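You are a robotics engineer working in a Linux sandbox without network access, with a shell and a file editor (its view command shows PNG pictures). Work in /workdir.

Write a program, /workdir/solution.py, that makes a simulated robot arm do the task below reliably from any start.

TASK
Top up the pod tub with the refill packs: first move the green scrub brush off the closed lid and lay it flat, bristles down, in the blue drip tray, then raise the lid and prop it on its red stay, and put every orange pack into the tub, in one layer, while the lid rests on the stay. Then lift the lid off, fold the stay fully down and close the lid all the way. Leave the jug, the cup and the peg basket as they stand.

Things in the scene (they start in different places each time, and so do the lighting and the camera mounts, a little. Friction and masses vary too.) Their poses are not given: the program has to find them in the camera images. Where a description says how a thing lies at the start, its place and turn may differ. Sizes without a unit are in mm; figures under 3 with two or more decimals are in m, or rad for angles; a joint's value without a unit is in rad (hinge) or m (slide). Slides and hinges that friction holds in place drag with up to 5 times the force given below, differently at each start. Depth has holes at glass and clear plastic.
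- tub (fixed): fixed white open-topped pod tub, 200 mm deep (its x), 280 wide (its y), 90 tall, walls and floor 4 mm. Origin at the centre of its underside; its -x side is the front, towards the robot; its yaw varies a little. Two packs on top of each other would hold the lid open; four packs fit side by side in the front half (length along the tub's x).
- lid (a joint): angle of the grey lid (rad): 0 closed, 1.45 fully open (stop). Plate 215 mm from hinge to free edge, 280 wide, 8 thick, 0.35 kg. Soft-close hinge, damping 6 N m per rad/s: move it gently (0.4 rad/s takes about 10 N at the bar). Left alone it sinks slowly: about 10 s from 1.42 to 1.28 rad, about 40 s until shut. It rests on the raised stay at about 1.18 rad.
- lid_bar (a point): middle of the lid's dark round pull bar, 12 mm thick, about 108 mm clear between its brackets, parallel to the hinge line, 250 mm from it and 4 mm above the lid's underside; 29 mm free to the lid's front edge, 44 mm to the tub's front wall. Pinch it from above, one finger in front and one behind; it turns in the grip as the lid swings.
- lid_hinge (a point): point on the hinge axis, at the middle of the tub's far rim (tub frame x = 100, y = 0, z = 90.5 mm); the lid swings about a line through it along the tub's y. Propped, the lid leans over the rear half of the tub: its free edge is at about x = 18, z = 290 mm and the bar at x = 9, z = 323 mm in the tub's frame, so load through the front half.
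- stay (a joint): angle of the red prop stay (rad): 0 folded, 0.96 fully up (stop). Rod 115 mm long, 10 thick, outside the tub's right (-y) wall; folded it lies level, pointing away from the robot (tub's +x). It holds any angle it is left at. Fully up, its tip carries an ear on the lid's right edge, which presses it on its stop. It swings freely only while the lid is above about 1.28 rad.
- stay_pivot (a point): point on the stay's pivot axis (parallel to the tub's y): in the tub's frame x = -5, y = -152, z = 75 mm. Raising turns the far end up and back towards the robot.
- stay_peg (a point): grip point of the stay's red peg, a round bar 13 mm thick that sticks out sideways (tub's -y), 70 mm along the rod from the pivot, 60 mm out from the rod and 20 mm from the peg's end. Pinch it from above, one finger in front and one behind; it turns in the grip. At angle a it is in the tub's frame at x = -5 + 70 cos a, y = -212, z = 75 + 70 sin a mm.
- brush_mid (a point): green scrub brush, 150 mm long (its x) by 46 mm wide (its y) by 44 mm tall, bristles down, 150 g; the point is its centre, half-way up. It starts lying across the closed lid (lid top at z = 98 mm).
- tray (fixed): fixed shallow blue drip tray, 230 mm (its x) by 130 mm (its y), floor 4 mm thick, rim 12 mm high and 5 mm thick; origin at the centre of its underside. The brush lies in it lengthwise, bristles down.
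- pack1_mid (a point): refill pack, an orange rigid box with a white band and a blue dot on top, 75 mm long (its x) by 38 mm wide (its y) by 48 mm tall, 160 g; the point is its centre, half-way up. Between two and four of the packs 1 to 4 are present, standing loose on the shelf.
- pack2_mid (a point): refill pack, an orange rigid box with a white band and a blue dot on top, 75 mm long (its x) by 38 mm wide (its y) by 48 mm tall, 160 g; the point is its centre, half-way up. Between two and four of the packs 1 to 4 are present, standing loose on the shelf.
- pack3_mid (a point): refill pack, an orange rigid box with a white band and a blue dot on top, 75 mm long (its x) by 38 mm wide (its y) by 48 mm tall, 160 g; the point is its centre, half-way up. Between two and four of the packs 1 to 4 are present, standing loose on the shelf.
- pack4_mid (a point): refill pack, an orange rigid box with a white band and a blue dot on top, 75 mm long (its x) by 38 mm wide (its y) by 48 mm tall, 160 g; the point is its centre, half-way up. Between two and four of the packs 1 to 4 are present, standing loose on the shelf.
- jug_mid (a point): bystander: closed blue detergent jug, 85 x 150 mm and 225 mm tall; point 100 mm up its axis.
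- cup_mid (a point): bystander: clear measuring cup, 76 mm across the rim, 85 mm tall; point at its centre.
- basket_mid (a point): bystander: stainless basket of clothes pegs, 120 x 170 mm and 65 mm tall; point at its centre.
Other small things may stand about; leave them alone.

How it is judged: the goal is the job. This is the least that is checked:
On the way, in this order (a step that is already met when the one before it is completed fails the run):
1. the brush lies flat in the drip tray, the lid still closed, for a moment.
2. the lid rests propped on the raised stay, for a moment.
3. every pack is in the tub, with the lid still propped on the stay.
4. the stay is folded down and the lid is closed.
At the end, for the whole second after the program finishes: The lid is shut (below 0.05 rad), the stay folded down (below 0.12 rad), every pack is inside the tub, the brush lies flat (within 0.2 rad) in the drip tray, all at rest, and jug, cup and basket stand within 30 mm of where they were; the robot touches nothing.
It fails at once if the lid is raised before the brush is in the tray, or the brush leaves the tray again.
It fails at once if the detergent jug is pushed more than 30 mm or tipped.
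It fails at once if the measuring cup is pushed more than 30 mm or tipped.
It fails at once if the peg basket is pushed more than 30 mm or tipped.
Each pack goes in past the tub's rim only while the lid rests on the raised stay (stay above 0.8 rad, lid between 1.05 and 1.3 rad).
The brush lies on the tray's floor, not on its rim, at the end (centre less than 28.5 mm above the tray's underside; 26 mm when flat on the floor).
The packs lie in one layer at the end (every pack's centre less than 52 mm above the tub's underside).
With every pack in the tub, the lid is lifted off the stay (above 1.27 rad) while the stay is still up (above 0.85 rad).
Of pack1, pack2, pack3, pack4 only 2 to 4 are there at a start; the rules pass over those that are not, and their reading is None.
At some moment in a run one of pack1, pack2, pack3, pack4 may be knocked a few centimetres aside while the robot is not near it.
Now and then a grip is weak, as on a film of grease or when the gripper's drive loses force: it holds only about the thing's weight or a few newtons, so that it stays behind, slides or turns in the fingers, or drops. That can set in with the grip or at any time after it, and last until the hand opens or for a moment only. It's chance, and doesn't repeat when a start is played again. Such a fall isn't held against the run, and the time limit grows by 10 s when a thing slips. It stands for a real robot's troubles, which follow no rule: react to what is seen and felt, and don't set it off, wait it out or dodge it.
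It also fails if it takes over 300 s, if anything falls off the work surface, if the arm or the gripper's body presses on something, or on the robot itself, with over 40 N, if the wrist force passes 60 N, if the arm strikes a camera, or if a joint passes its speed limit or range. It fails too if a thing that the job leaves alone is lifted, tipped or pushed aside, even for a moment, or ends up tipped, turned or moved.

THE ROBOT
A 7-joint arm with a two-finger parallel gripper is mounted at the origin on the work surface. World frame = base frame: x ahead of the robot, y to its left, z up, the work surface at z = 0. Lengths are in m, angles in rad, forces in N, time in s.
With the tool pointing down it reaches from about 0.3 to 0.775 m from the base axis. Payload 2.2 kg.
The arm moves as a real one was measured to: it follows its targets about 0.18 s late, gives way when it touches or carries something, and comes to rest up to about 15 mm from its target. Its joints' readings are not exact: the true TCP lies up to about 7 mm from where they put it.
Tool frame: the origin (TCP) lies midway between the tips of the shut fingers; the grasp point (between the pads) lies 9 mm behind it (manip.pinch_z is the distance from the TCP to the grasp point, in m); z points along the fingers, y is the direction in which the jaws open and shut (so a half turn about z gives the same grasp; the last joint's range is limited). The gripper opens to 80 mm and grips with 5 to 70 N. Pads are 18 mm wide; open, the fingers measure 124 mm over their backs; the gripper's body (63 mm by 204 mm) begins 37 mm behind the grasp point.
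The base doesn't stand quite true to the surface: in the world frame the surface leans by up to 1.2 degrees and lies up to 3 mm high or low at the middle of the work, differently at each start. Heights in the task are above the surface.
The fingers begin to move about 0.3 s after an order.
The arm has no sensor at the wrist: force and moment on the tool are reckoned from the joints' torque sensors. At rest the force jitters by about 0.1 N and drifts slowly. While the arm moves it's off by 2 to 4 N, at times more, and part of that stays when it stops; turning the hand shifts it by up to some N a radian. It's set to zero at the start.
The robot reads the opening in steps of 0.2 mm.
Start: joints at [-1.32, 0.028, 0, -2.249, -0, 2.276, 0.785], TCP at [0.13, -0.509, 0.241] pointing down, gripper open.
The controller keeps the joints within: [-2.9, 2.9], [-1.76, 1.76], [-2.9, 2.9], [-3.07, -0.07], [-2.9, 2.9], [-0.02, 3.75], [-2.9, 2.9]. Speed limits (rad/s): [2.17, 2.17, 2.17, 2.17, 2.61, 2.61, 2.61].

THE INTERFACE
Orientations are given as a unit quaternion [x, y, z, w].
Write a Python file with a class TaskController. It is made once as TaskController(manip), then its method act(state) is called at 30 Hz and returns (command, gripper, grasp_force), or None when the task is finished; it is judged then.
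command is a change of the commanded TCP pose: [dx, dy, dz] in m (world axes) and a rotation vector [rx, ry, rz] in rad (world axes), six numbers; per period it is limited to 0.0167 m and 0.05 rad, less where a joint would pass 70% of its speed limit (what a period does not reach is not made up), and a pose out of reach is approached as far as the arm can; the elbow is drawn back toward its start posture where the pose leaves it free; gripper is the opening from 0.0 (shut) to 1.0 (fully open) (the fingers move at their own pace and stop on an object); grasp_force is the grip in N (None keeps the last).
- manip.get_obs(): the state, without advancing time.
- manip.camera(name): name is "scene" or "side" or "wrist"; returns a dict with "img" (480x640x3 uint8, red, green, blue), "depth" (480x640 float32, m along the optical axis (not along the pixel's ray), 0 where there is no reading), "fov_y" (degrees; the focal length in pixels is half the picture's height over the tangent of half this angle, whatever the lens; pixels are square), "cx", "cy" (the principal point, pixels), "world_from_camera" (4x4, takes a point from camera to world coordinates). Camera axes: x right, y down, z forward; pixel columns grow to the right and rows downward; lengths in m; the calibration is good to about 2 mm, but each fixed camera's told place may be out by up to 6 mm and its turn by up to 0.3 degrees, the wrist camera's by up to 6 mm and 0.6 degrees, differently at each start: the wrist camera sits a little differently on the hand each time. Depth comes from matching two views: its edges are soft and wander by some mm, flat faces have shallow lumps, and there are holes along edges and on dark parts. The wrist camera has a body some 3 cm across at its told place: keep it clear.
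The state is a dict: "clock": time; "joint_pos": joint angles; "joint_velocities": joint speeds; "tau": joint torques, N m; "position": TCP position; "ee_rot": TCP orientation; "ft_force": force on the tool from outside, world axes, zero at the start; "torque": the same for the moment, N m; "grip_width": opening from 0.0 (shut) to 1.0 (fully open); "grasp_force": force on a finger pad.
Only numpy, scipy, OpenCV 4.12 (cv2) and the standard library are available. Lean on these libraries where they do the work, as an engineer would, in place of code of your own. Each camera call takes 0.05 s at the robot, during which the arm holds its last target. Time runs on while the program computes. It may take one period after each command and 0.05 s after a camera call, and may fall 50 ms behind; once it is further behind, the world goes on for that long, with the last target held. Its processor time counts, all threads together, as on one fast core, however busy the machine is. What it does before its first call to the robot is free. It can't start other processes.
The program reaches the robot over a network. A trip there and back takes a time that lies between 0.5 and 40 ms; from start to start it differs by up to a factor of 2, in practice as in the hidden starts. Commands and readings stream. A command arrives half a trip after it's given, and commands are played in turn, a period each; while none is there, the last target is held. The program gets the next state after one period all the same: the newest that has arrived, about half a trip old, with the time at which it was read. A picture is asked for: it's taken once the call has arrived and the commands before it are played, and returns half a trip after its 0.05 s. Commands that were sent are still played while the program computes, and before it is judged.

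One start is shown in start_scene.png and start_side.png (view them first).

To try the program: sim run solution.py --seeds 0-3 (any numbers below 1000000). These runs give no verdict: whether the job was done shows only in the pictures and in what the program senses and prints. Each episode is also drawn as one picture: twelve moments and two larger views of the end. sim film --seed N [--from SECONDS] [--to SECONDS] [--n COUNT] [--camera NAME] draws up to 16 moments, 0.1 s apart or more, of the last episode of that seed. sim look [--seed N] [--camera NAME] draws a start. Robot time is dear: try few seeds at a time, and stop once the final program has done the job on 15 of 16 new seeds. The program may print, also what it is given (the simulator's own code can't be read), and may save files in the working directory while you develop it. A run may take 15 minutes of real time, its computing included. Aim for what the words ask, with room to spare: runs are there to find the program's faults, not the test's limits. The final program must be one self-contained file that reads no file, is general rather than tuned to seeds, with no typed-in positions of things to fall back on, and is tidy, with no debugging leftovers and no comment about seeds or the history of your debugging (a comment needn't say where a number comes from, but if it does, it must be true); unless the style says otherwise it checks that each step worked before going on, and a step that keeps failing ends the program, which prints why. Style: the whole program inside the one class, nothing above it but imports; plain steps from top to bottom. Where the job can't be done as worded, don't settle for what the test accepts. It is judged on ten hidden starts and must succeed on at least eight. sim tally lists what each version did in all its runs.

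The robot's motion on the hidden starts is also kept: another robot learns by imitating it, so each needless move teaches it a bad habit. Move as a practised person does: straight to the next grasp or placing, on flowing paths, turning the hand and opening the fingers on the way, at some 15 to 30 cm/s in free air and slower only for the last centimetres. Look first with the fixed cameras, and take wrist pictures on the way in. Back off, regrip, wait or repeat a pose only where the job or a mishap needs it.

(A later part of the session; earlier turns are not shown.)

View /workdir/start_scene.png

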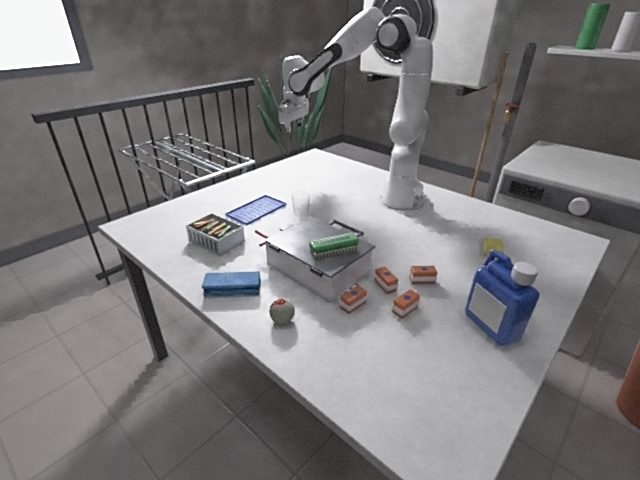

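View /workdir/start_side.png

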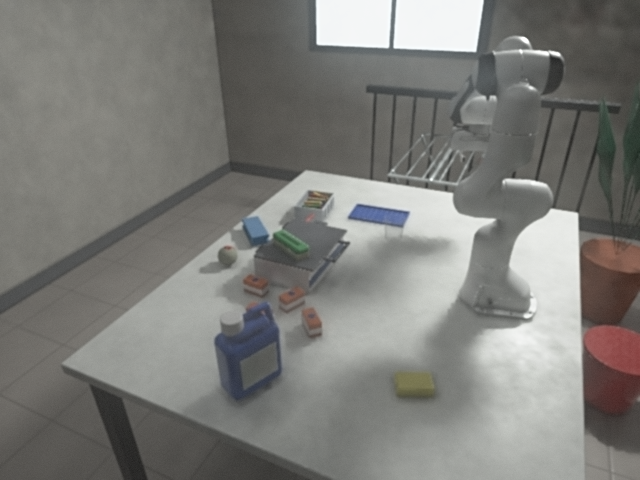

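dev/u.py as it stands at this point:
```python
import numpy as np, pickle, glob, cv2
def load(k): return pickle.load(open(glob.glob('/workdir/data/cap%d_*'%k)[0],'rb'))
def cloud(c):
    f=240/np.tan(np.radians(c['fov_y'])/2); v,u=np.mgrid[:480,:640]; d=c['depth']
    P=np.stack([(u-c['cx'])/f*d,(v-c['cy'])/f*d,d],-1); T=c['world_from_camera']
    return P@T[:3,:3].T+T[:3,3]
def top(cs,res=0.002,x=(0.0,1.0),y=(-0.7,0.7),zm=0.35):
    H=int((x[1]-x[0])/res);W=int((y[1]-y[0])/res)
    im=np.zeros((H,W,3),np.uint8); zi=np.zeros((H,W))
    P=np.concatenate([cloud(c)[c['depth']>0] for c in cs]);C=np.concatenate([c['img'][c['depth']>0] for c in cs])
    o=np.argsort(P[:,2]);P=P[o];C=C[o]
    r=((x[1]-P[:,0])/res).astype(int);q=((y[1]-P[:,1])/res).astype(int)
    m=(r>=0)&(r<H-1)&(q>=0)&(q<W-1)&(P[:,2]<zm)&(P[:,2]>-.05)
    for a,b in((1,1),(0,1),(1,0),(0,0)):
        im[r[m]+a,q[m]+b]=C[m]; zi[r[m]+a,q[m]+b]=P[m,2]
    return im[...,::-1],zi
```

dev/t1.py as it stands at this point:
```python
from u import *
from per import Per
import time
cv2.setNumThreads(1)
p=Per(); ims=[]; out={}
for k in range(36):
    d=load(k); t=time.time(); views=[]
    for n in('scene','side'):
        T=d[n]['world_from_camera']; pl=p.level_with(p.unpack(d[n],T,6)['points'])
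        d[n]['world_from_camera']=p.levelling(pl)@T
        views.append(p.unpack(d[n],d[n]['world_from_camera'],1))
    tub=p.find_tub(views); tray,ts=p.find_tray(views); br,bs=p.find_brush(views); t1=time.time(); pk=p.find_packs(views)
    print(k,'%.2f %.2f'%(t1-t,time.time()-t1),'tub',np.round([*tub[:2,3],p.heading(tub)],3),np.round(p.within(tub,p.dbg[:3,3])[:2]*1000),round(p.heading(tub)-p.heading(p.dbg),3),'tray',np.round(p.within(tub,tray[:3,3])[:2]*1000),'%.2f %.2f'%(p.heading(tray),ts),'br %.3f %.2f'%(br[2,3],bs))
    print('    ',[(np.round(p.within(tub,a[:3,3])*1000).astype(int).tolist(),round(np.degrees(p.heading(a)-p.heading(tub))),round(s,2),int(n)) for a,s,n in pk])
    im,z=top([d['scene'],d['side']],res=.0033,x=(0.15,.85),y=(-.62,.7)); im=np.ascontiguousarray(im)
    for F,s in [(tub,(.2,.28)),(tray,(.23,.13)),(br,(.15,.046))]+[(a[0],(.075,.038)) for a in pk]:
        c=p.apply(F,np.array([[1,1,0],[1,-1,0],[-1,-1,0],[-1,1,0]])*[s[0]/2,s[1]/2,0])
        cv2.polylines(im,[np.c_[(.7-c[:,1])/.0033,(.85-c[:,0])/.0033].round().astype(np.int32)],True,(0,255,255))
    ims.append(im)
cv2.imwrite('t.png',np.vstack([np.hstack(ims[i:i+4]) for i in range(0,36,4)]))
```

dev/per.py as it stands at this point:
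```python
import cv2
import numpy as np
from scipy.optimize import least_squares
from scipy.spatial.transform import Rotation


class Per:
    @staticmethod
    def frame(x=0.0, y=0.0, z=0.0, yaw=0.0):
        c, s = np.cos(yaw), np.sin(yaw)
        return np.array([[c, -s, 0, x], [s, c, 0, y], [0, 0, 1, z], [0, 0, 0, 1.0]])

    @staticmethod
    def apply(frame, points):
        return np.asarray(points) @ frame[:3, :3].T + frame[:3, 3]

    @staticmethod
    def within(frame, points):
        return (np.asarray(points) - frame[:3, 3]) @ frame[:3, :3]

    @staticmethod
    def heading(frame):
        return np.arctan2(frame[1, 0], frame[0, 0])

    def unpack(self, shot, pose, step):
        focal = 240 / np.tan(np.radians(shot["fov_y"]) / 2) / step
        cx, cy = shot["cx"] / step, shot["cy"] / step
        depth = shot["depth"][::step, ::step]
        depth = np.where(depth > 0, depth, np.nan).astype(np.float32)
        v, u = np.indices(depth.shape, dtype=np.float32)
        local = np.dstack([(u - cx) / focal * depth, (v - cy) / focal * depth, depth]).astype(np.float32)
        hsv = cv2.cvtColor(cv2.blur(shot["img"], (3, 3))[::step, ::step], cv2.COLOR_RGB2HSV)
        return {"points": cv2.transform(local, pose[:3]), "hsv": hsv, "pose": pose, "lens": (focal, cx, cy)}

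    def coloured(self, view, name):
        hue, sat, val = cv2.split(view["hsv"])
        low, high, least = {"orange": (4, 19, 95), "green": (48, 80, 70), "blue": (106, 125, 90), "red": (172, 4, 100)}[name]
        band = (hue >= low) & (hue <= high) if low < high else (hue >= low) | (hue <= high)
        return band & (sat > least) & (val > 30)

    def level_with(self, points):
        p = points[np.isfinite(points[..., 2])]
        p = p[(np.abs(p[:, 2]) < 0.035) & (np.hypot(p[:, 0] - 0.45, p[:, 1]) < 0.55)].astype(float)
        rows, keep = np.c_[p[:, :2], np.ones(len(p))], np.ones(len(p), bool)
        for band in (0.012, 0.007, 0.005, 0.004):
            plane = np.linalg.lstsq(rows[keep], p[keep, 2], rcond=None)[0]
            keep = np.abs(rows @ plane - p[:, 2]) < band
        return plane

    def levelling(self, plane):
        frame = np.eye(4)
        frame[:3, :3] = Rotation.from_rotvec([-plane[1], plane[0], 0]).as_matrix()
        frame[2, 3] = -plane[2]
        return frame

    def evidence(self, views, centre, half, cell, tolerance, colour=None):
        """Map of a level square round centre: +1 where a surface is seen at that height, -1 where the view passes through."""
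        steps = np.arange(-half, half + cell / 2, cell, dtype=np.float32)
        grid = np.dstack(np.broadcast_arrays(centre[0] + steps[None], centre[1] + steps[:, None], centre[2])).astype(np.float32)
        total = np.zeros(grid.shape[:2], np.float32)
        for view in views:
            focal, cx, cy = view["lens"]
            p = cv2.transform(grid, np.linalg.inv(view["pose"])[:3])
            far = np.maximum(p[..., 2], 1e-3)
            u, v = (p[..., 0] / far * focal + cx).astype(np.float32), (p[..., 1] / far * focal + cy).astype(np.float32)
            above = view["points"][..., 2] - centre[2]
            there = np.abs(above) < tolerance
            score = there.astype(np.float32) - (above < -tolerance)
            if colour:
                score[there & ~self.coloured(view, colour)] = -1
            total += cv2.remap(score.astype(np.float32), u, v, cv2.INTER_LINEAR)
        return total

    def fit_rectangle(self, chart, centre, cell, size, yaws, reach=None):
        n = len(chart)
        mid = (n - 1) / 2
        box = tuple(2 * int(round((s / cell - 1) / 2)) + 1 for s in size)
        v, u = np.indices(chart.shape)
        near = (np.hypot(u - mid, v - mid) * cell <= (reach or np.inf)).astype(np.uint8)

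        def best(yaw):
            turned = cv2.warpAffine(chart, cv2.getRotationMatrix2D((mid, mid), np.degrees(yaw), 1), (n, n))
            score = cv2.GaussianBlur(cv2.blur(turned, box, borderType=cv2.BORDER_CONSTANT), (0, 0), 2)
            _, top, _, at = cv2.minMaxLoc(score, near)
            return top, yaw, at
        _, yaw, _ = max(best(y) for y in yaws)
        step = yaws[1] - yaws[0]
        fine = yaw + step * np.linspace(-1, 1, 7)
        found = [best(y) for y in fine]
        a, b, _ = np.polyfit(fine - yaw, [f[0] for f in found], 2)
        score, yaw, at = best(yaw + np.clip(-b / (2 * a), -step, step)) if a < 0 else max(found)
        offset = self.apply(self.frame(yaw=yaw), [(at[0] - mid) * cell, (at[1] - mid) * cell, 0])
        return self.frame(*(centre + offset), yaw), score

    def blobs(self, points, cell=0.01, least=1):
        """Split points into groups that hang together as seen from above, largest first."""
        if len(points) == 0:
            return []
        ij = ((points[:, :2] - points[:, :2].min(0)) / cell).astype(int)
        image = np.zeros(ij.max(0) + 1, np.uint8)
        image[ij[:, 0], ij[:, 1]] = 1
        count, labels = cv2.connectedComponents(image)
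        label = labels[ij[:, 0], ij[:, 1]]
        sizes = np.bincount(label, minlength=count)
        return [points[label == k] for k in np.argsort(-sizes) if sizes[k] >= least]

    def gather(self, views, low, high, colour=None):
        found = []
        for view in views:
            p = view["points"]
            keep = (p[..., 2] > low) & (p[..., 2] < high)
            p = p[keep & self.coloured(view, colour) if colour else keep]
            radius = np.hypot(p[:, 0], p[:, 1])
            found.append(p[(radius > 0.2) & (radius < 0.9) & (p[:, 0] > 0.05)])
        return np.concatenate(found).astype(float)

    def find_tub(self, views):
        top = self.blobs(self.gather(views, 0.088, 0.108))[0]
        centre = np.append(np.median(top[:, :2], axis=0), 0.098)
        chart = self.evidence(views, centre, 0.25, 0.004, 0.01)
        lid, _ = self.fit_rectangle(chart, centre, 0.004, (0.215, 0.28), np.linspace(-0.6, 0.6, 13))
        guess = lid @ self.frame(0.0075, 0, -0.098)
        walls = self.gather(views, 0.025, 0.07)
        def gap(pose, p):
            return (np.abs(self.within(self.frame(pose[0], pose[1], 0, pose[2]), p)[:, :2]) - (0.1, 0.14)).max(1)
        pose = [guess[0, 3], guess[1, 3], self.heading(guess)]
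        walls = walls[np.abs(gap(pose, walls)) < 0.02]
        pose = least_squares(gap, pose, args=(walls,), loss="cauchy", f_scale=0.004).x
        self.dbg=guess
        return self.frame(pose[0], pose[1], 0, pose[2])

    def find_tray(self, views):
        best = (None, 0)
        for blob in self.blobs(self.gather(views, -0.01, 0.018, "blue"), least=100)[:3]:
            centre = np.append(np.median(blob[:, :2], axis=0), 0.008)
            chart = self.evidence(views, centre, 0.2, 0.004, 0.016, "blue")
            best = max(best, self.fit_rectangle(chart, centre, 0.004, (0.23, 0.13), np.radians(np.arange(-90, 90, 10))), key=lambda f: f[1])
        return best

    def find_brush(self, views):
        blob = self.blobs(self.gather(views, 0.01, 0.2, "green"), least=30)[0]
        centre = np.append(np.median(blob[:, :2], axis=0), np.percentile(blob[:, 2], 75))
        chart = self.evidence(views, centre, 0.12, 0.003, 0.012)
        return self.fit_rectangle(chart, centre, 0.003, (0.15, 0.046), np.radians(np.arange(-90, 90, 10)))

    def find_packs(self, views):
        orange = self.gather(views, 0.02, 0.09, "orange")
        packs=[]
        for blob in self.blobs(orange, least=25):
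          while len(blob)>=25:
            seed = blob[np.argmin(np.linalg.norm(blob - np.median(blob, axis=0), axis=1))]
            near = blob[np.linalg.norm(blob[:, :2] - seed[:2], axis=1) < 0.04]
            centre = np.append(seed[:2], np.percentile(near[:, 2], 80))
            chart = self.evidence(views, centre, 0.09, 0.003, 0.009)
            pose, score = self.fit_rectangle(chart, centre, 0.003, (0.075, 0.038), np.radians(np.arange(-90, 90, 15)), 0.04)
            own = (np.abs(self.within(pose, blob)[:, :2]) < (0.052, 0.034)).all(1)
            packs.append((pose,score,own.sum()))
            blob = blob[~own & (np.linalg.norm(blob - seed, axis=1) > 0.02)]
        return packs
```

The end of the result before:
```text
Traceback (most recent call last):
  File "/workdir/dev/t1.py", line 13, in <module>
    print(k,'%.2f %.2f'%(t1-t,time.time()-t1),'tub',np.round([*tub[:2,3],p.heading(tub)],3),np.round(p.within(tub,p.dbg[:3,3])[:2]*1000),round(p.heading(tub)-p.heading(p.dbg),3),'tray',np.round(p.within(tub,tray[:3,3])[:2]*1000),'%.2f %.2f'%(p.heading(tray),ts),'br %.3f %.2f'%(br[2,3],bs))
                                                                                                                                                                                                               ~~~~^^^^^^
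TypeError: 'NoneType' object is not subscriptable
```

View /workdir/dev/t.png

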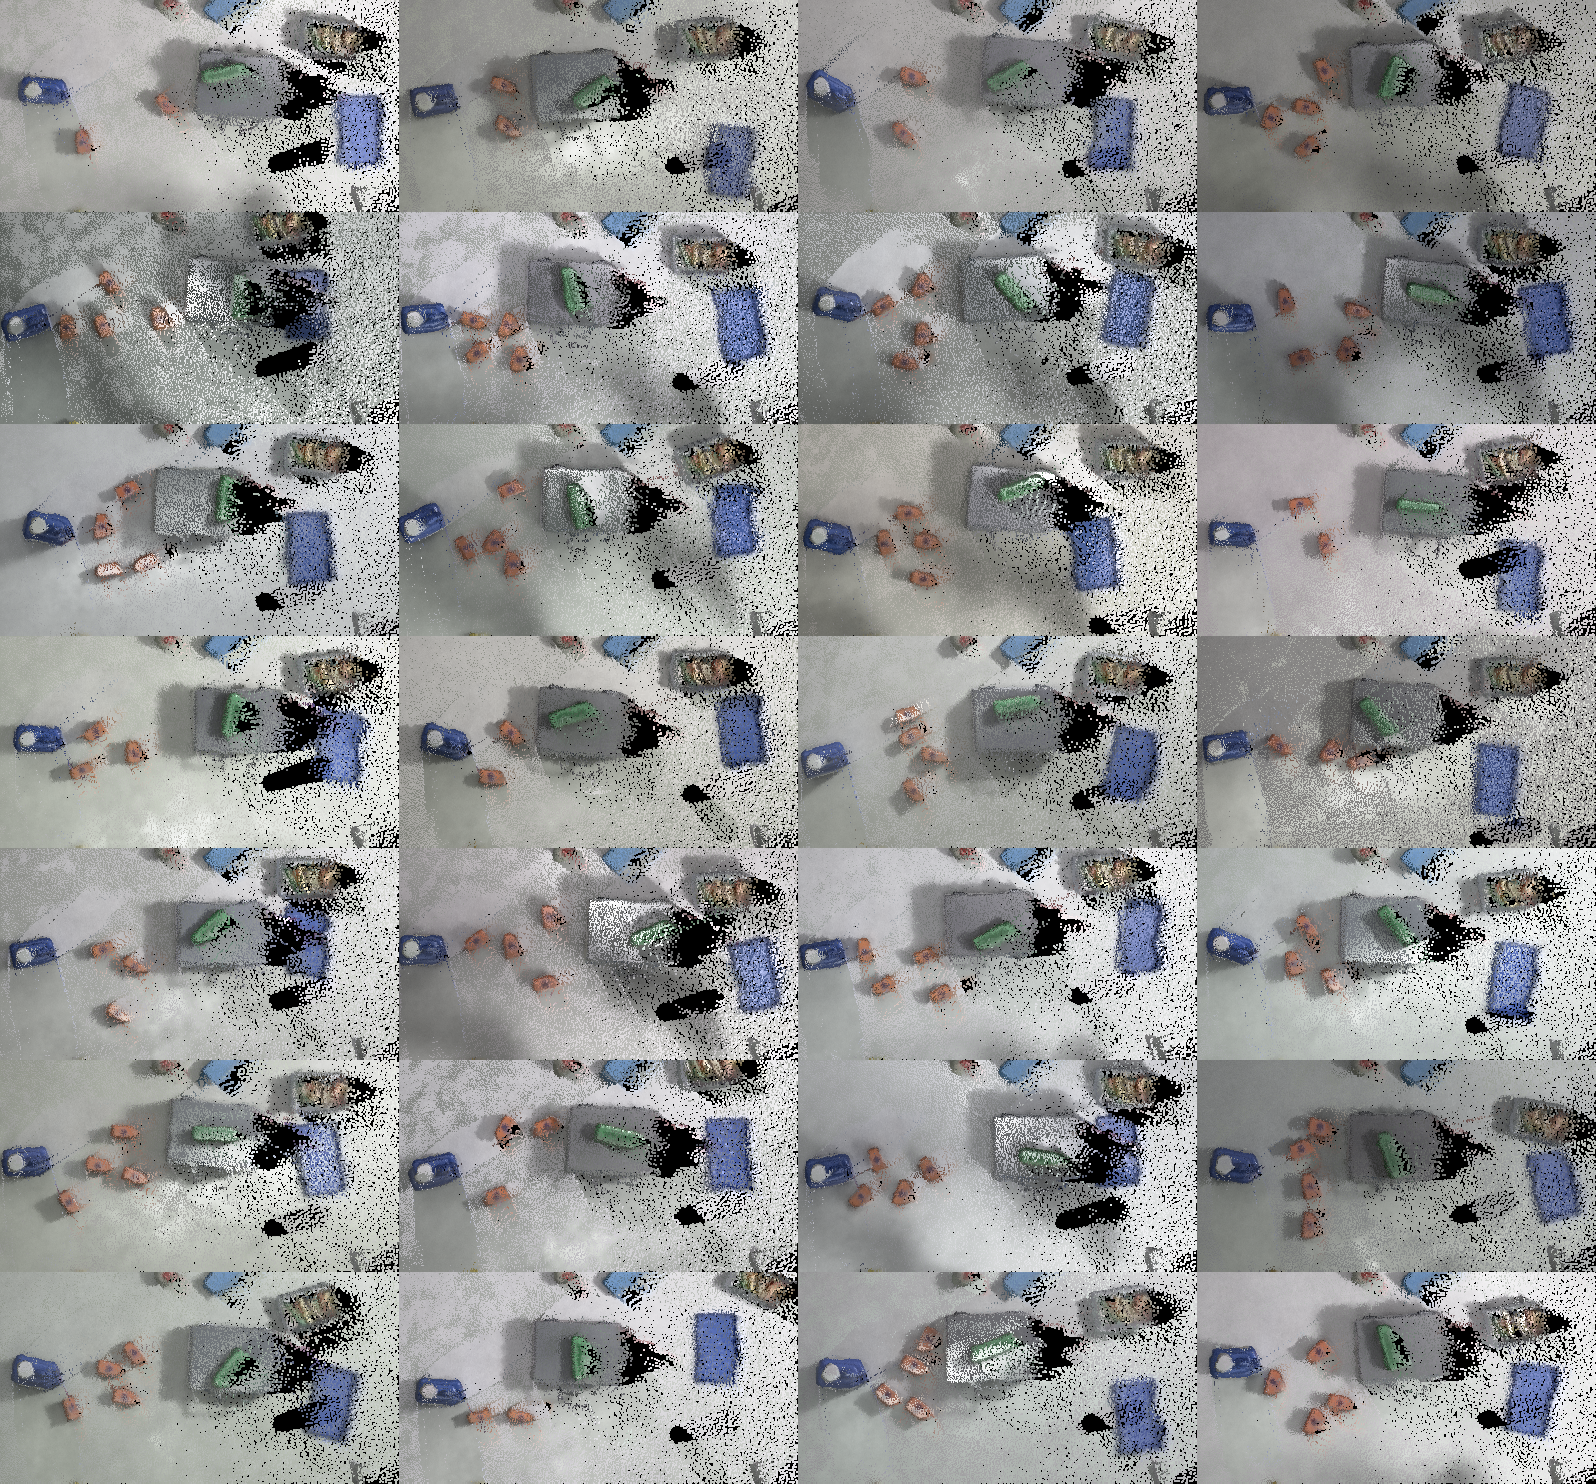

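```bash
cd /workdir/dev; python3 -c "
from u import *
from per import Per
p=Per();d=load(0);c=d['scene'];v=p.unpack(c,c['world_from_camera'],1)
print(np.nanmax(abs(v['points']-cloud(c))),p.level_with(v['points']))
print(v['hsv'][198:202,250:256],v['points'][200,255])
b=p.blobs(p.gather([v],-.01,.018,'blue'));print([(len(x),x.mean(0)) for x in b])
"
```

```text
2.545316961644062e-07 [ 0.00317317  0.01848558 -0.01056419]
[[[114 116 158]
  [114 117 157]
  [113 116 160]
  [114 117 161]
  [114 120 160]
  [113 122 157]]

 [[114 117 159]
  [114 117 161]
  [114 116 163]
  [114 116 163]
  [114 120 160]
  [113 123 158]]

 [[114 119 161]
  [114 117 164]
  [114 112 169]
  [113 113 169]
  [113 117 164]
  [114 121 158]]

 [[114 117 163]
  [114 117 164]
  [114 113 169]
  [114 111 170]
  [114 112 168]
  [113 117 163]]] [ 0.380101   -0.46171656 -0.01334081]
[(54, array([ 0.43130481, -0.43463   , -0.00715558])), (22, array([0.53293105, 0.53583357, 0.0160091 ])), (5, array([ 0.88159283, -0.03420101,  0.00241491])), (2, array([ 0.33794446, -0.5068613 , -0.00937528])), (1, array([ 0.35690042, -0.49970236, -0.00974387])), (1, array([ 0.3398335 , -0.45823956, -0.00855446])), (1, array([ 0.27029407, -0.40614694, -0.00992635])), (1, array([ 0.26346269, -0.4449814 , -0.00936185])), (1, array([ 0.48411751, -0.42282799, -0.00988685])), (1, array([ 0.48073268, -0.44593459, -0.00968608])), (1, array([ 0.88602251, -0.12759657,  0.01479821]))]
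```

```bash
cd /workdir/dev; python3 -c "
from u import *
from per import Per
p=Per();d=load(0);views=[]
for n in('scene','side'):
    T=d[n]['world_from_camera']; pl=p.level_with(p.unpack(d[n],T,6)['points']);print(pl)
    views.append(p.unpack(d[n],p.levelling(pl)@T,1))
b=p.blobs(p.gather(views,-.01,.018,'blue'));print([(len(x),x.mean(0)) for x in b])
c=np.append(np.median(b[0][:,:2],axis=0),.008)
ch=p.evidence(views,c,.2,.004,.016,'blue');print(ch[::8,::8].round())
print(p.fit_rectangle(ch,c,.004,(.23,.13),np.radians(np.arange(-90,90,10))))
"
```

```text
[ 0.00353329  0.01815949 -0.01070795]
[ 0.0070574   0.01422473 -0.00808012]
[(581, array([ 0.36727232, -0.46523555,  0.0034544 ])), (24, array([0.53341424, 0.53846398, 0.01527288])), (5, array([ 0.88159704, -0.03417981,  0.01062874])), (2, array([0.54250106, 0.60638818, 0.01628282]))]
[[-1. -1. -1. -2. -2. -2. -2. -2. -2. -2. -2. -2. -2.]
 [-1. -1. -1. -2. -2. -2. -2. -2. -2. -2. -2. -2. -2.]
 [-1. -1. -1. -2. -2. -2. -2. -2. -2. -2. -2. -2. -2.]
 [-1. -1. -2. -2. -2. -2. -2. -2. -2. -2. -2. -2. -2.]
 [-1. -1. -2. -2. -2. -2. -2. -2. -2. -2. -2. -2. -2.]
 [-1. -2. -2. -2.  0.  0.  0.  0.  0. -0. -2. -2. -1.]
 [-2. -2. -2.  0.  0.  0.  0.  0.  0.  0. -2. -2. -1.]
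 [-2. -2. -2.  0.  0.  0.  0.  0.  0.  0. -2. -2. -1.]
 [-2. -2. -2. -1.  0. -1.  0. -1. -2. -1. -2. -2. -1.]
 [-2. -2. -2. -2. -1. -2. -2. -2. -2. -2. -2. -1. -2.]
 [-2. -2. -2. -2. -2. -1. -1. -1. -2. -2. -1. -2. -2.]
 [-1. -1. -1. -2. -2. -1. -1. -1. -1. -2. -2. -2. -2.]
 [-1. -1. -1. -1. -2. -1. -1. -2. -2. -2. -2. -2. -2.]]
(array([[ 0.7391261 , -0.67356708,  0.        ,  0.38096613],
       [ 0.67356708,  0.7391261 ,  0.        , -0.18090467],
       [ 0.        ,  0.        ,  1.        ,  0.008     ],
       [ 0.        ,  0.        ,  0.        ,  1.        ]]), -0.10737646371126175)
```

```bash
cd /workdir/dev; sed -i 's/(106, 125, 90)/(106, 126, 50)/; s/"green": (48, 80, 70)/"green": (48, 82, 55)/' per.py; OMP_NUM_THREADS=1 python3 t1.py
```

View /workdir/dev/t.png

```text
0 0.46 0.03 tub [ 0.599  0.056 -0.082] [11.  7.] 0.005 tray [-181. -530.] -0.18 1.66 br 0.141 1.35
     [([-174, 322, 48], 11, 1.08, 247), ([-155, 225, 48], 13, 1.14, 224), ([-318, 279, 48], 53, 0.91, 189)]
1 0.14 0.02 tub [0.601 0.098 0.007] [3. 6.] -0.021 tray [-127. -406.] 0.01 1.54 br 0.141 0.95
     [([36, 240, 47], -64, 0.8, 234), ([-121, 205, 46], -84, 0.94, 228)]
2 0.11 0.03 tub [ 0.583  0.05  -0.106] [ 3. 10.] -0.002 tray [ -76. -494.] -0.26 1.19 br 0.142 1.35
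     [([-64, 275, 47], -16, 1.09, 242), ([-79, 414, 48], -39, 0.61, 163), ([-273, 241, 48], -11, 1.09, 107)]
3 0.10 0.03 tub [0.572 0.065 0.085] [5. 9.] 0.026 tray [-194. -495.] 0.02 1.84 br 0.139 1.09
     [([-110, 404, 46], -102, 1.07, 276), ([-173, 213, 46], -53, 0.85, 134), ([99, -455, 58], -59, 1.67, 67), ([142, -360, 59], 53, 1.71, 25)]
4 0.10 0.04 tub [ 0.578  0.004 -0.011] [3. 5.] 0.017 tray [ -63. -362.] 0.16 1.48 br 0.142 1.15
     [([-239, 266, 46], 8, 0.88, 149), ([-4, 306, 49], 15, 0.63, 76), ([172, -332, 58], 60, 1.84, 45), ([177, -313, 60], 67, 1.8, 48)]
5 0.10 0.05 tub [ 0.573  0.114 -0.092] [2. 8.] -0.01 tray [ -38. -469.] -0.01 1.24 br 0.141 1.35
     [([-182, 257, 48], -6, 0.93, 199), ([-74, 318, 50], 36, 0.51, 153), ([52, 206, 50], 11, 0.72, 98), ([-58, 204, 46], 6, 1.06, 98), ([50, 203, 48], 11, 0.98, 60), ([-60, 206, 50], 6, 0.56, 49)]
6 0.09 0.04 tub [ 0.579  0.074 -0.033] [5. 3.] 0.013 tray [-147. -571.] -0.12 1.70 br 0.139 1.17
     [([6, 297, 48], -28, 0.54, 276), ([-173, 311, 48], -46, 0.95, 272), ([-64, 416, 47], -90, 0.37, 218), ([-122, 187, 49], -95, 0.15, 205), ([141, -412, 58], 73, 1.6, 25)]
7 0.11 0.03 tub [ 0.563  0.145 -0.073] [8. 6.] -0.027 tray [ -20. -495.] -0.11 1.25 br 0.143 1.54
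     [([-131, 340, 47], 72, 1.03, 263), ([-135, 202, 47], 17, 1.25, 173), ([-256, 199, 48], 35, 0.9, 99)]
8 0.10 0.02 tub [ 0.57  -0.089 -0.098] [4. 8.] 0.011 tray [-106. -398.] 0.01 1.70 br 0.141 1.28
     [([-89, 236, 45], 44, 1.13, 92), ([-243, 502, 49], 10, 0.64, 60)]
9 0.09 0.02 tub [0.573 0.113 0.067] [-1. 12.] 0.004 tray [-283. -477.] -0.08 0.44 br 0.141 1.09
     [([15, 249, 46], 64, 0.95, 200), ([-128, 241, 46], 49, 0.76, 111)]
10 0.38 0.02 tub [ 0.616 -0.051 -0.077] [2. 8.] -0.019 tray [-185. -291.] -0.12 0.75 br 0.141 0.95
     [([-46, 380, 50], 60, 0.63, 140), ([-237, 388, 46], 46, 1.15, 80)]
11 0.13 0.03 tub [0.604 0.055 0.05 ] [5. 6.] 0.002 tray [-176. -420.] -0.21 1.57 br 0.140 1.47
     [([-118, 415, 49], -33, 0.94, 314), ([-92, 298, 48], -95, 0.92, 301), ([29, 236, 47], 16, 0.86, 265), ([-223, 296, 49], -52, 1.03, 251)]
12 0.11 0.05 tub [ 0.589 -0.06  -0.072] [ 3. 13.] -0.023 tray [ -26. -238.] -0.00 0.28 br 0.139 1.49
     [([-154, 538, 48], 10, 0.96, 264), ([-149, 413, 48], 23, 0.86, 222), ([0, 407, 49], 41, 0.68, 191), ([-109, 234, 48], 9, 1.07, 141), ([234, -144, 61], 82, 1.56, 39), ([234, -145, 57], 77, 1.86, 26)]
13 0.11 0.04 tub [ 0.581  0.134 -0.048] [7. 5.] -0.009 tray [ -79. -554.] 0.17 1.71 br 0.142 1.46
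     [([-105, 322, 48], 71, 1.05, 354), ([-115, 206, 49], -17, 0.99, 314), ([-207, 304, 48], -44, 0.55, 268), ([-226, 164, 50], -13, 0.9, 269), ([149, -433, 57], 77, 1.89, 27)]
14 0.10 0.04 tub [0.599 0.018 0.053] [ 5. 10.] -0.001 tray [ -91. -393.] -0.22 1.69 br 0.138 1.25
     [([-226, 348, 46], 70, 0.94, 195), ([26, 282, 45], -25, 0.95, 178), ([-135, 287, 47], -7, 1.11, 173), ([-31, 409, 49], -52, 0.78, 171)]
15 0.10 0.04 tub [ 0.588 -0.053 -0.091] [ 1. 12.] 0.025 tray [ -57. -397.] 0.17 1.79 br 0.138 1.48
     [([-254, 394, 49], -60, 0.6, 225), ([-215, 248, 47], -19, 0.96, 224), ([-81, 225, 46], 80, 0.84, 171), ([-69, 465, 47], 12, 0.49, 167), ([189, -292, 58], -54, 1.67, 57)]
16 0.10 0.05 tub [ 0.599  0.05  -0.017] [ 3. 10.] 0.006 tray [-151. -366.] 0.06 1.70 br 0.139 1.38
     [([34, 237, 50], -67, 0.29, 200), ([-89, 319, 48], -2, 0.82, 171), ([-233, 294, 47], -87, 1.03, 141), ([-207, 167, 43], -65, 1.16, 124), ([150, -400, 59], -84, 1.73, 52), ([160, -317, 63], 64, 1.11, 23)]
17 0.10 0.05 tub [ 0.601  0.08  -0.016] [ 3. 10.] 0.004 tray [ -61. -476.] 0.08 1.64 br 0.140 1.58
     [([-167, 404, 47], 28, 0.9, 322), ([-146, 312, 47], -35, 0.93, 296), ([-217, 249, 48], -9, 0.79, 272), ([30, 255, 48], -68, 1.01, 272), ([143, -400, 63], -59, 1.13, 44), ([134, -380, 59], -69, 1.53, 32)]
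18 0.10 0.03 tub [ 0.604 -0.001 -0.09 ] [6. 8.] -0.037 tray [-158. -285.] 0.12 1.27 br 0.144 0.89
     [([-76, 341, 48], -92, 0.82, 279), ([-180, 403, 48], 13, 0.93, 261), ([-168, 272, 47], 86, 0.66, 251), ([-288, 274, 46], 80, 0.9, 241)]
19 0.09 0.02 tub [ 0.587 -0.056 -0.098] [12.  9.] -0.011 tray [-210. -323.] -0.04 1.30 br 0.141 1.52
     [([-38, 421, 50], -80, 0.67, 214), ([-164, 321, 48], 22, 1.15, 204), ([168, -252, 63], -83, 1.76, 24)]
20 0.07 0.03 tub [ 0.572 -0.083  0.008] [ 7. 10.] 0.018 tray [ -91. -329.] -0.13 1.37 br 0.140 1.53
     [([-32, 480, 48], -46, 0.89, 252), ([-101, 350, 47], 1, 1.0, 235), ([-162, 524, 48], -66, 0.9, 208), ([156, -275, 58], -76, 1.84, 34)]
21 0.08 0.03 tub [ 0.567  0.095 -0.075] [1. 7.] 0.012 tray [   7. -520.] 0.09 1.46 br 0.142 0.97
     [([-50, 234, 48], 45, 1.01, 267), ([-206, 291, 49], -90, 0.87, 250), ([212, -413, 59], -51, 1.76, 49), ([204, -321, 56], 81, 1.85, 28)]
22 0.08 0.04 tub [ 0.576 -0.024  0.03 ] [3. 9.] 0.013 tray [-155. -362.] -0.22 1.56 br 0.143 1.25
     [([24, 368, 49], -77, 0.74, 121), ([-45, 358, 50], -62, 0.72, 110), ([-113, 285, 49], 70, 0.95, 48), ([-224, 359, 48], 33, 0.63, 29), ([135, -330, 60], 44, 1.19, 11)]
23 0.09 0.02 tub [ 0.595  0.048 -0.097] [ 8. 10.] -0.024 tray [-186. -350.] -0.07 1.76 br 0.141 1.40
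     [([-139, 373, 48], 55, 1.14, 267), ([-141, 205, 48], -35, 1.13, 179), ([-169, 101, 45], -76, 0.98, 79)]
24 0.09 0.04 tub [ 0.568 -0.026  0.   ] [9. 8.] 0.0 tray [ -23. -278.] -0.02 0.69 br 0.140 1.36
     [([-48, 391, 48], -65, 0.91, 232), ([-100, 290, 47], 54, 0.97, 174), ([-258, 344, 47], 54, 1.21, 131), ([178, -284, 58], -98, 1.66, 36), ([173, -315, 56], 71, 1.88, 18)]
25 0.08 0.04 tub [ 0.572 -0.064 -0.05 ] [3. 9.] -0.0 tray [-117. -413.] 0.22 1.58 br 0.139 1.32
     [([-51, 509, 46], -47, 0.91, 255), ([-66, 398, 49], 7, 0.87, 225), ([37, 278, 46], 11, 0.96, 163), ([-182, 281, 48], -62, 0.51, 160), ([138, -346, 57], 36, 1.89, 36)]
26 0.10 0.03 tub [0.599 0.069 0.046] [5. 3.] -0.005 tray [ -59. -491.] -0.09 1.62 br 0.144 0.93
     [([-186, 359, 50], -57, 0.75, 242), ([-63, 417, 47], 2, 0.87, 224), ([-94, 215, 46], -76, 0.88, 212), ([-221, 168, 47], -69, 0.92, 167)]
27 0.10 0.04 tub [ 0.585  0.082 -0.031] [4. 7.] 0.03 tray [-161. -425.] -0.18 1.06 br 0.141 1.24
     [([6, 264, 50], 37, 0.55, 193), ([-123, 306, 48], 5, 1.05, 188), ([-178, 175, 45], 32, 1.22, 124), ([145, -417, 55], 82, 1.77, 33), ([141, -427, 57], 73, 1.8, 16)]
Traceback (most recent call last):
  File "/workdir/dev/t1.py", line 13, in <module>
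    print(k,'%.2f %.2f'%(t1-t,time.time()-t1),'tub',np.round([*tub[:2,3],p.heading(tub)],3),np.round(p.within(tub,p.dbg[:3,3])[:2]*1000),round(p.heading(tub)-p.heading(p.dbg),3),'tray',np.round(p.within(tub,tray[:3,3])[:2]*1000),'%.2f %.2f'%(p.heading(tray),ts),'br %.3f %.2f'%(br[2,3],bs))
                                                                                                                                                                                                               ~~~~^^^^^^
TypeError: 'NoneType' object is not subscriptable
```

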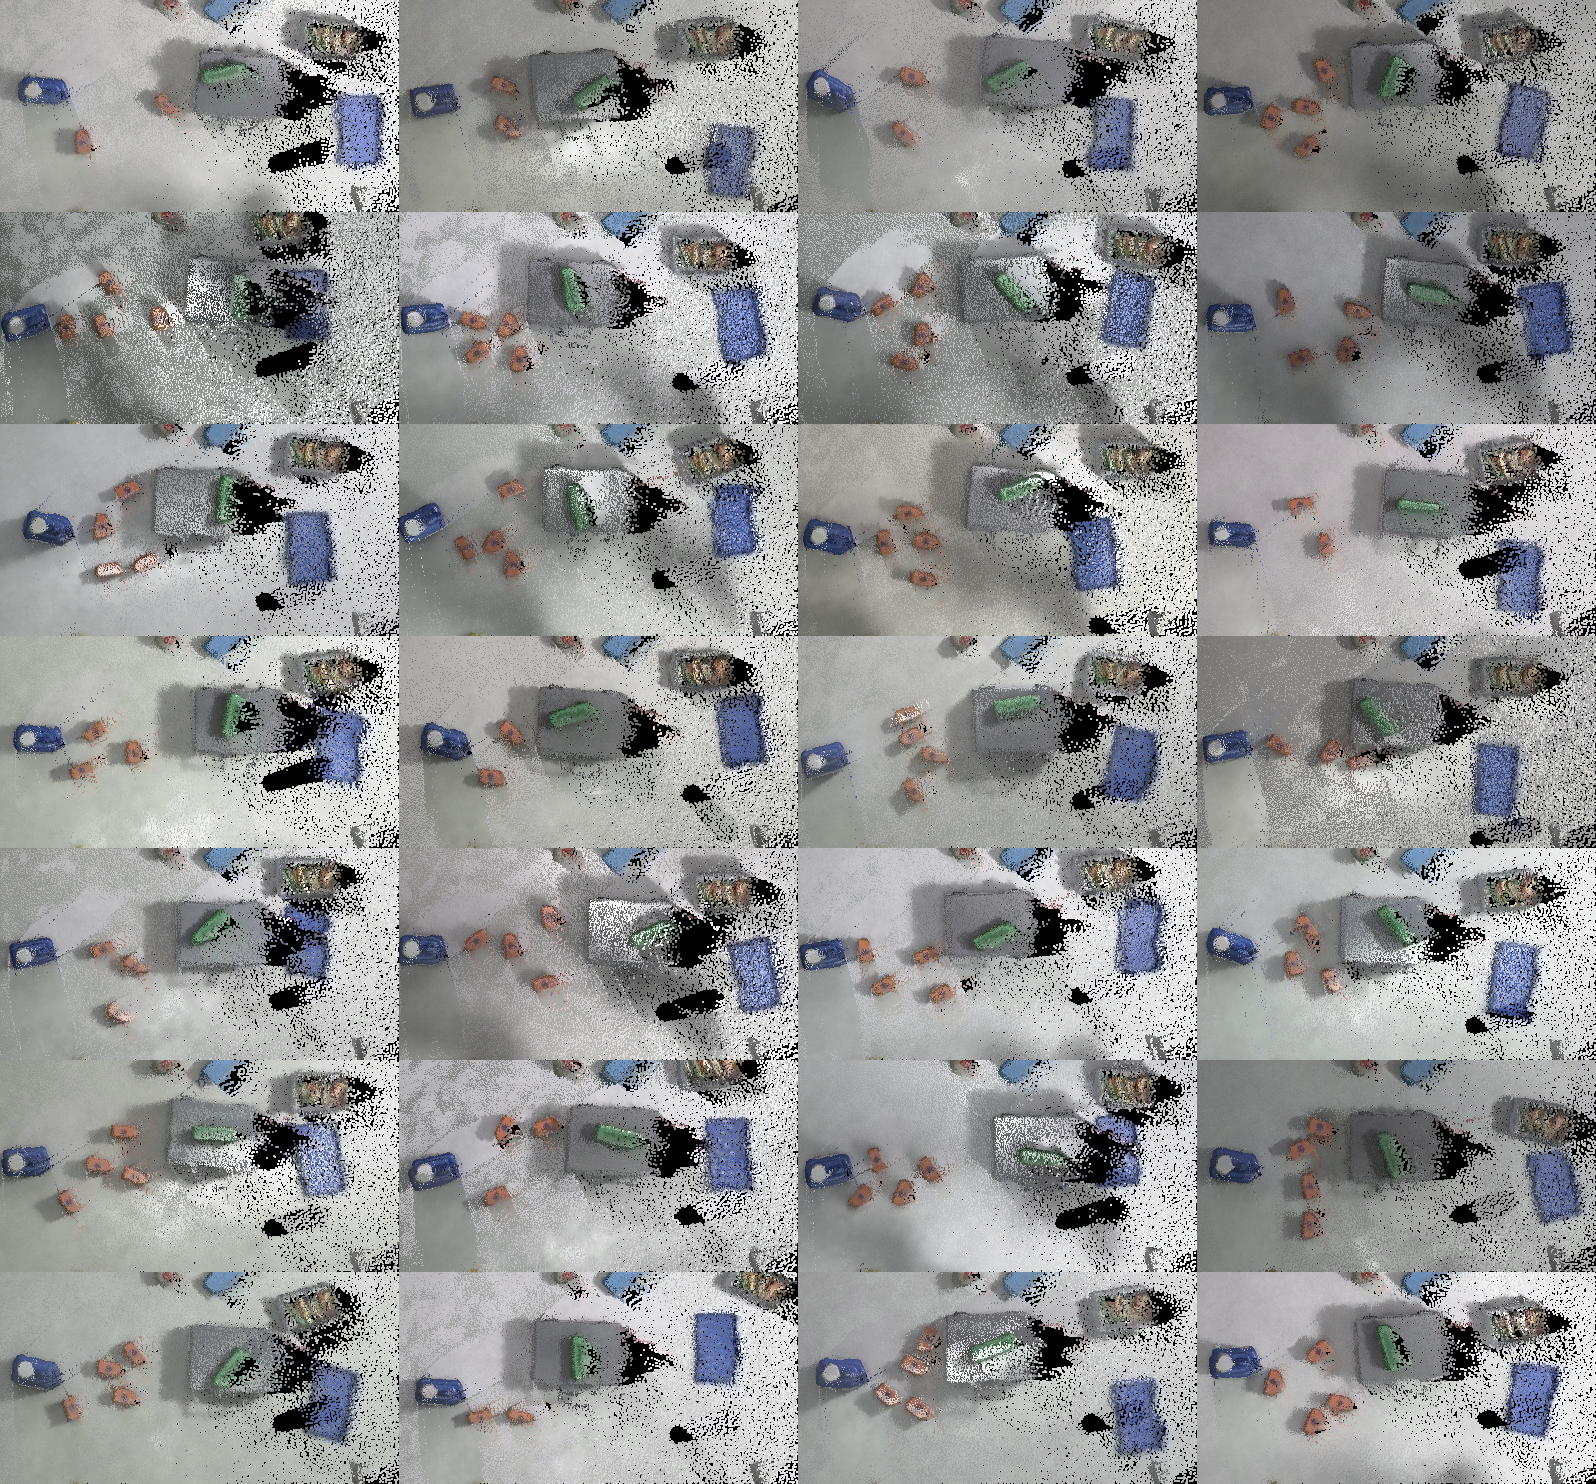

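```bash
cd /workdir/dev; cat > t2.py <<'E'
from u import *
from per import Per
p=Per()
for k in range(36):
    d=load(k); views=[]
    for n in('scene','side'):
        T=d[n]['world_from_camera']; pl=p.level_with(p.unpack(d[n],T,6)['points'])
        views.append(p.unpack(d[n],p.levelling(pl)@T,1))
    pk=[a for a in p.find_packs(views) if a[0][1,3]>0]
    s=''
    for v in views:
        m=np.zeros((480,640),bool)
        for a in pk:
            q=p.within(a[0],v['points']); m|=(abs(q)<(.034,.016,.005)).all(-1)
        s+=str(np.percentile(v['hsv'][m],[20,50,80],axis=0).T.astype(int).tolist())
        t=(abs(v['points'][...,2])<.004)&(abs(v['points'][...,0]-.5)<.3)&(abs(v['points'][...,1])<.5)
        s+=' tab '+str(np.percentile(v['hsv'][t],[50,90],axis=0).T.astype(int).tolist()[:2])
    print(k,s)
E
python3 t2.py
```

```text
0 [[7, 9, 10], [87, 104, 122], [116, 136, 151]] tab [[114, 120], [8, 11]][[9, 10, 11], [75, 98, 110], [121, 144, 160]] tab [[75, 78], [8, 9]]
1 [[8, 10, 10], [101, 125, 135], [124, 151, 173]] tab [[23, 30], [7, 11]][[6, 9, 10], [63, 81, 99], [119, 140, 153]] tab [[50, 60], [8, 10]]
2 [[8, 9, 10], [68, 99, 111], [121, 145, 158]] tab [[90, 105], [3, 5]][[7, 10, 10], [51, 76, 98], [136, 166, 192]] tab [[34, 38], [9, 11]]
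3 [[5, 7, 8], [20, 63, 94], [157, 194, 234]] tab [[120, 120], [6, 8]][[7, 9, 10], [78, 104, 121], [101, 121, 137]] tab [[75, 80], [5, 6]]
4 [[6, 9, 10], [76, 90, 113], [145, 167, 180]] tab [[120, 120], [5, 7]][[8, 10, 10], [25, 49, 94], [113, 138, 202]] tab [[60, 60], [3, 4]]
5 [[5, 7, 8], [70, 97, 110], [109, 121, 150]] tab [[156, 167], [7, 12]][[6, 8, 8], [64, 92, 100], [110, 123, 158]] tab [[23, 30], [5, 8]]
6 [[6, 8, 8], [72, 109, 126], [113, 130, 144]] tab [[105, 120], [3, 5]][[5, 8, 9], [68, 95, 112], [107, 125, 137]] tab [[60, 68], [7, 8]]
7 [[6, 9, 10], [76, 104, 118], [120, 147, 165]] tab [[15, 30], [1, 5]][[8, 10, 11], [50, 79, 100], [116, 137, 156]] tab [[60, 70], [7, 8]]
8 [[4, 7, 8], [80, 97, 121], [137, 164, 174]] tab [[0, 170], [4, 6]][[7, 8, 9], [66, 87, 96], [131, 150, 161]] tab [[39, 42], [9, 11]]
9 [[7, 9, 10], [76, 101, 116], [103, 123, 138]] tab [[30, 30], [5, 8]][[7, 10, 10], [56, 77, 88], [119, 135, 151]] tab [[39, 42], [12, 14]]
10 [[5, 8, 92], [63, 94, 110], [131, 150, 161]] tab [[0, 150], [5, 7]][[7, 9, 10], [43, 57, 72], [113, 124, 132]] tab [[45, 53], [8, 9]]
11 [[7, 9, 9], [81, 111, 126], [97, 116, 130]] tab [[15, 30], [6, 11]][[6, 9, 10], [67, 94, 109], [99, 115, 124]] tab [[34, 39], [14, 16]]
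12 [[7, 9, 10], [56, 80, 103], [140, 167, 193]] tab [[90, 90], [4, 6]][[8, 10, 11], [81, 106, 118], [85, 101, 116]] tab [[65, 69], [11, 12]]
13 [[7, 9, 9], [83, 111, 123], [149, 175, 188]] tab [[128, 135], [7, 9]][[7, 10, 11], [72, 101, 115], [113, 135, 145]] tab [[60, 70], [5, 7]]
14 [[6, 7, 8], [68, 90, 100], [132, 154, 171]] tab [[113, 128], [5, 9]][[7, 9, 10], [72, 102, 117], [94, 107, 120]] tab [[53, 70], [7, 11]]
15 [[5, 6, 8], [72, 99, 115], [87, 100, 115]] tab [[120, 128], [8, 11]][[5, 8, 9], [81, 105, 117], [81, 93, 107]] tab [[68, 75], [6, 8]]
16 [[6, 8, 9], [91, 116, 130], [119, 142, 154]] tab [[110, 120], [6, 12]][[6, 7, 8], [19, 27, 57], [153, 211, 224]] tab [[83, 90], [4, 6]]
17 [[6, 8, 8], [68, 100, 116], [118, 133, 153]] tab [[45, 60], [2, 6]][[7, 9, 9], [76, 107, 121], [100, 116, 128]] tab [[51, 55], [10, 12]]
18 [[6, 8, 9], [78, 99, 111], [126, 143, 154]] tab [[17, 20], [13, 16]][[6, 9, 10], [76, 103, 117], [105, 125, 134]] tab [[30, 34], [14, 18]]
19 [[6, 8, 8], [83, 112, 130], [135, 155, 167]] tab [[163, 165], [10, 12]][[6, 8, 9], [68, 90, 104], [131, 154, 172]] tab [[23, 30], [5, 7]]
20 [[8, 10, 11], [90, 114, 128], [129, 153, 172]] tab [[35, 40], [7, 8]][[7, 10, 11], [65, 93, 111], [123, 144, 163]] tab [[45, 48], [13, 15]]
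21 [[7, 9, 10], [71, 107, 127], [130, 157, 167]] tab [[20, 23], [7, 9]][[7, 9, 10], [50, 82, 102], [106, 122, 134]] tab [[40, 42], [14, 16]]
22 [[7, 9, 10], [66, 93, 105], [136, 160, 171]] tab [[45, 90], [3, 5]][[9, 10, 11], [24, 55, 79], [133, 156, 188]] tab [[43, 48], [11, 12]]
23 [[6, 7, 8], [80, 106, 116], [97, 115, 128]] tab [[10, 20], [5, 7]][[6, 8, 8], [54, 79, 98], [137, 155, 171]] tab [[39, 43], [9, 12]]
24 [[7, 9, 10], [84, 111, 128], [139, 168, 183]] tab [[135, 150], [3, 6]][[7, 10, 10], [38, 62, 90], [133, 156, 189]] tab [[45, 53], [7, 8]]
25 [[6, 7, 8], [77, 101, 120], [126, 147, 167]] tab [[158, 167], [6, 9]][[5, 8, 8], [65, 91, 106], [108, 123, 136]] tab [[30, 30], [5, 8]]
26 [[7, 10, 10], [81, 110, 126], [135, 160, 178]] tab [[128, 135], [4, 6]][[7, 10, 11], [70, 92, 110], [121, 145, 157]] tab [[72, 80], [6, 7]]
27 [[6, 8, 9], [81, 102, 125], [130, 155, 168]] tab [[90, 105], [4, 10]][[7, 9, 9], [60, 83, 98], [115, 142, 167]] tab [[66, 75], [8, 9]]
28 [[6, 8, 9], [79, 103, 117], [132, 161, 173]] tab [[38, 45], [6, 10]][[7, 9, 10], [61, 87, 102], [129, 153, 167]] tab [[45, 49], [13, 16]]
29 [[7, 9, 9], [81, 118, 133], [131, 158, 177]] tab [[132, 140], [5, 8]][[5, 8, 9], [51, 65, 77], [100, 117, 128]] tab [[53, 60], [5, 7]]
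30 [[6, 8, 9], [67, 100, 118], [115, 133, 144]] tab [[116, 120], [7, 9]][[7, 9, 10], [73, 101, 115], [110, 125, 134]] tab [[90, 90], [4, 5]]
31 [[5, 7, 8], [71, 94, 112], [100, 118, 130]] tab [[90, 100], [4, 7]][[6, 8, 9], [71, 95, 108], [102, 121, 133]] tab [[50, 60], [9, 11]]
32 [[6, 9, 9], [67, 98, 111], [138, 162, 173]] tab [[54, 60], [7, 9]][[7, 9, 10], [53, 78, 90], [132, 151, 164]] tab [[48, 50], [14, 16]]
33 [[7, 9, 9], [91, 112, 122], [141, 168, 185]] tab [[135, 140], [5, 8]][[7, 10, 10], [59, 82, 93], [127, 148, 157]] tab [[53, 60], [6, 7]]
34 [[5, 8, 9], [68, 95, 107], [115, 133, 151]] tab [[120, 140], [3, 8]][[7, 9, 10], [23, 35, 46], [166, 190, 209]] tab [[70, 75], [8, 9]]
35 [[5, 7, 8], [89, 111, 126], [127, 155, 171]] tab [[143, 160], [4, 9]][[6, 8, 9], [78, 96, 111], [131, 150, 162]] tab [[60, 60], [6, 7]]
```

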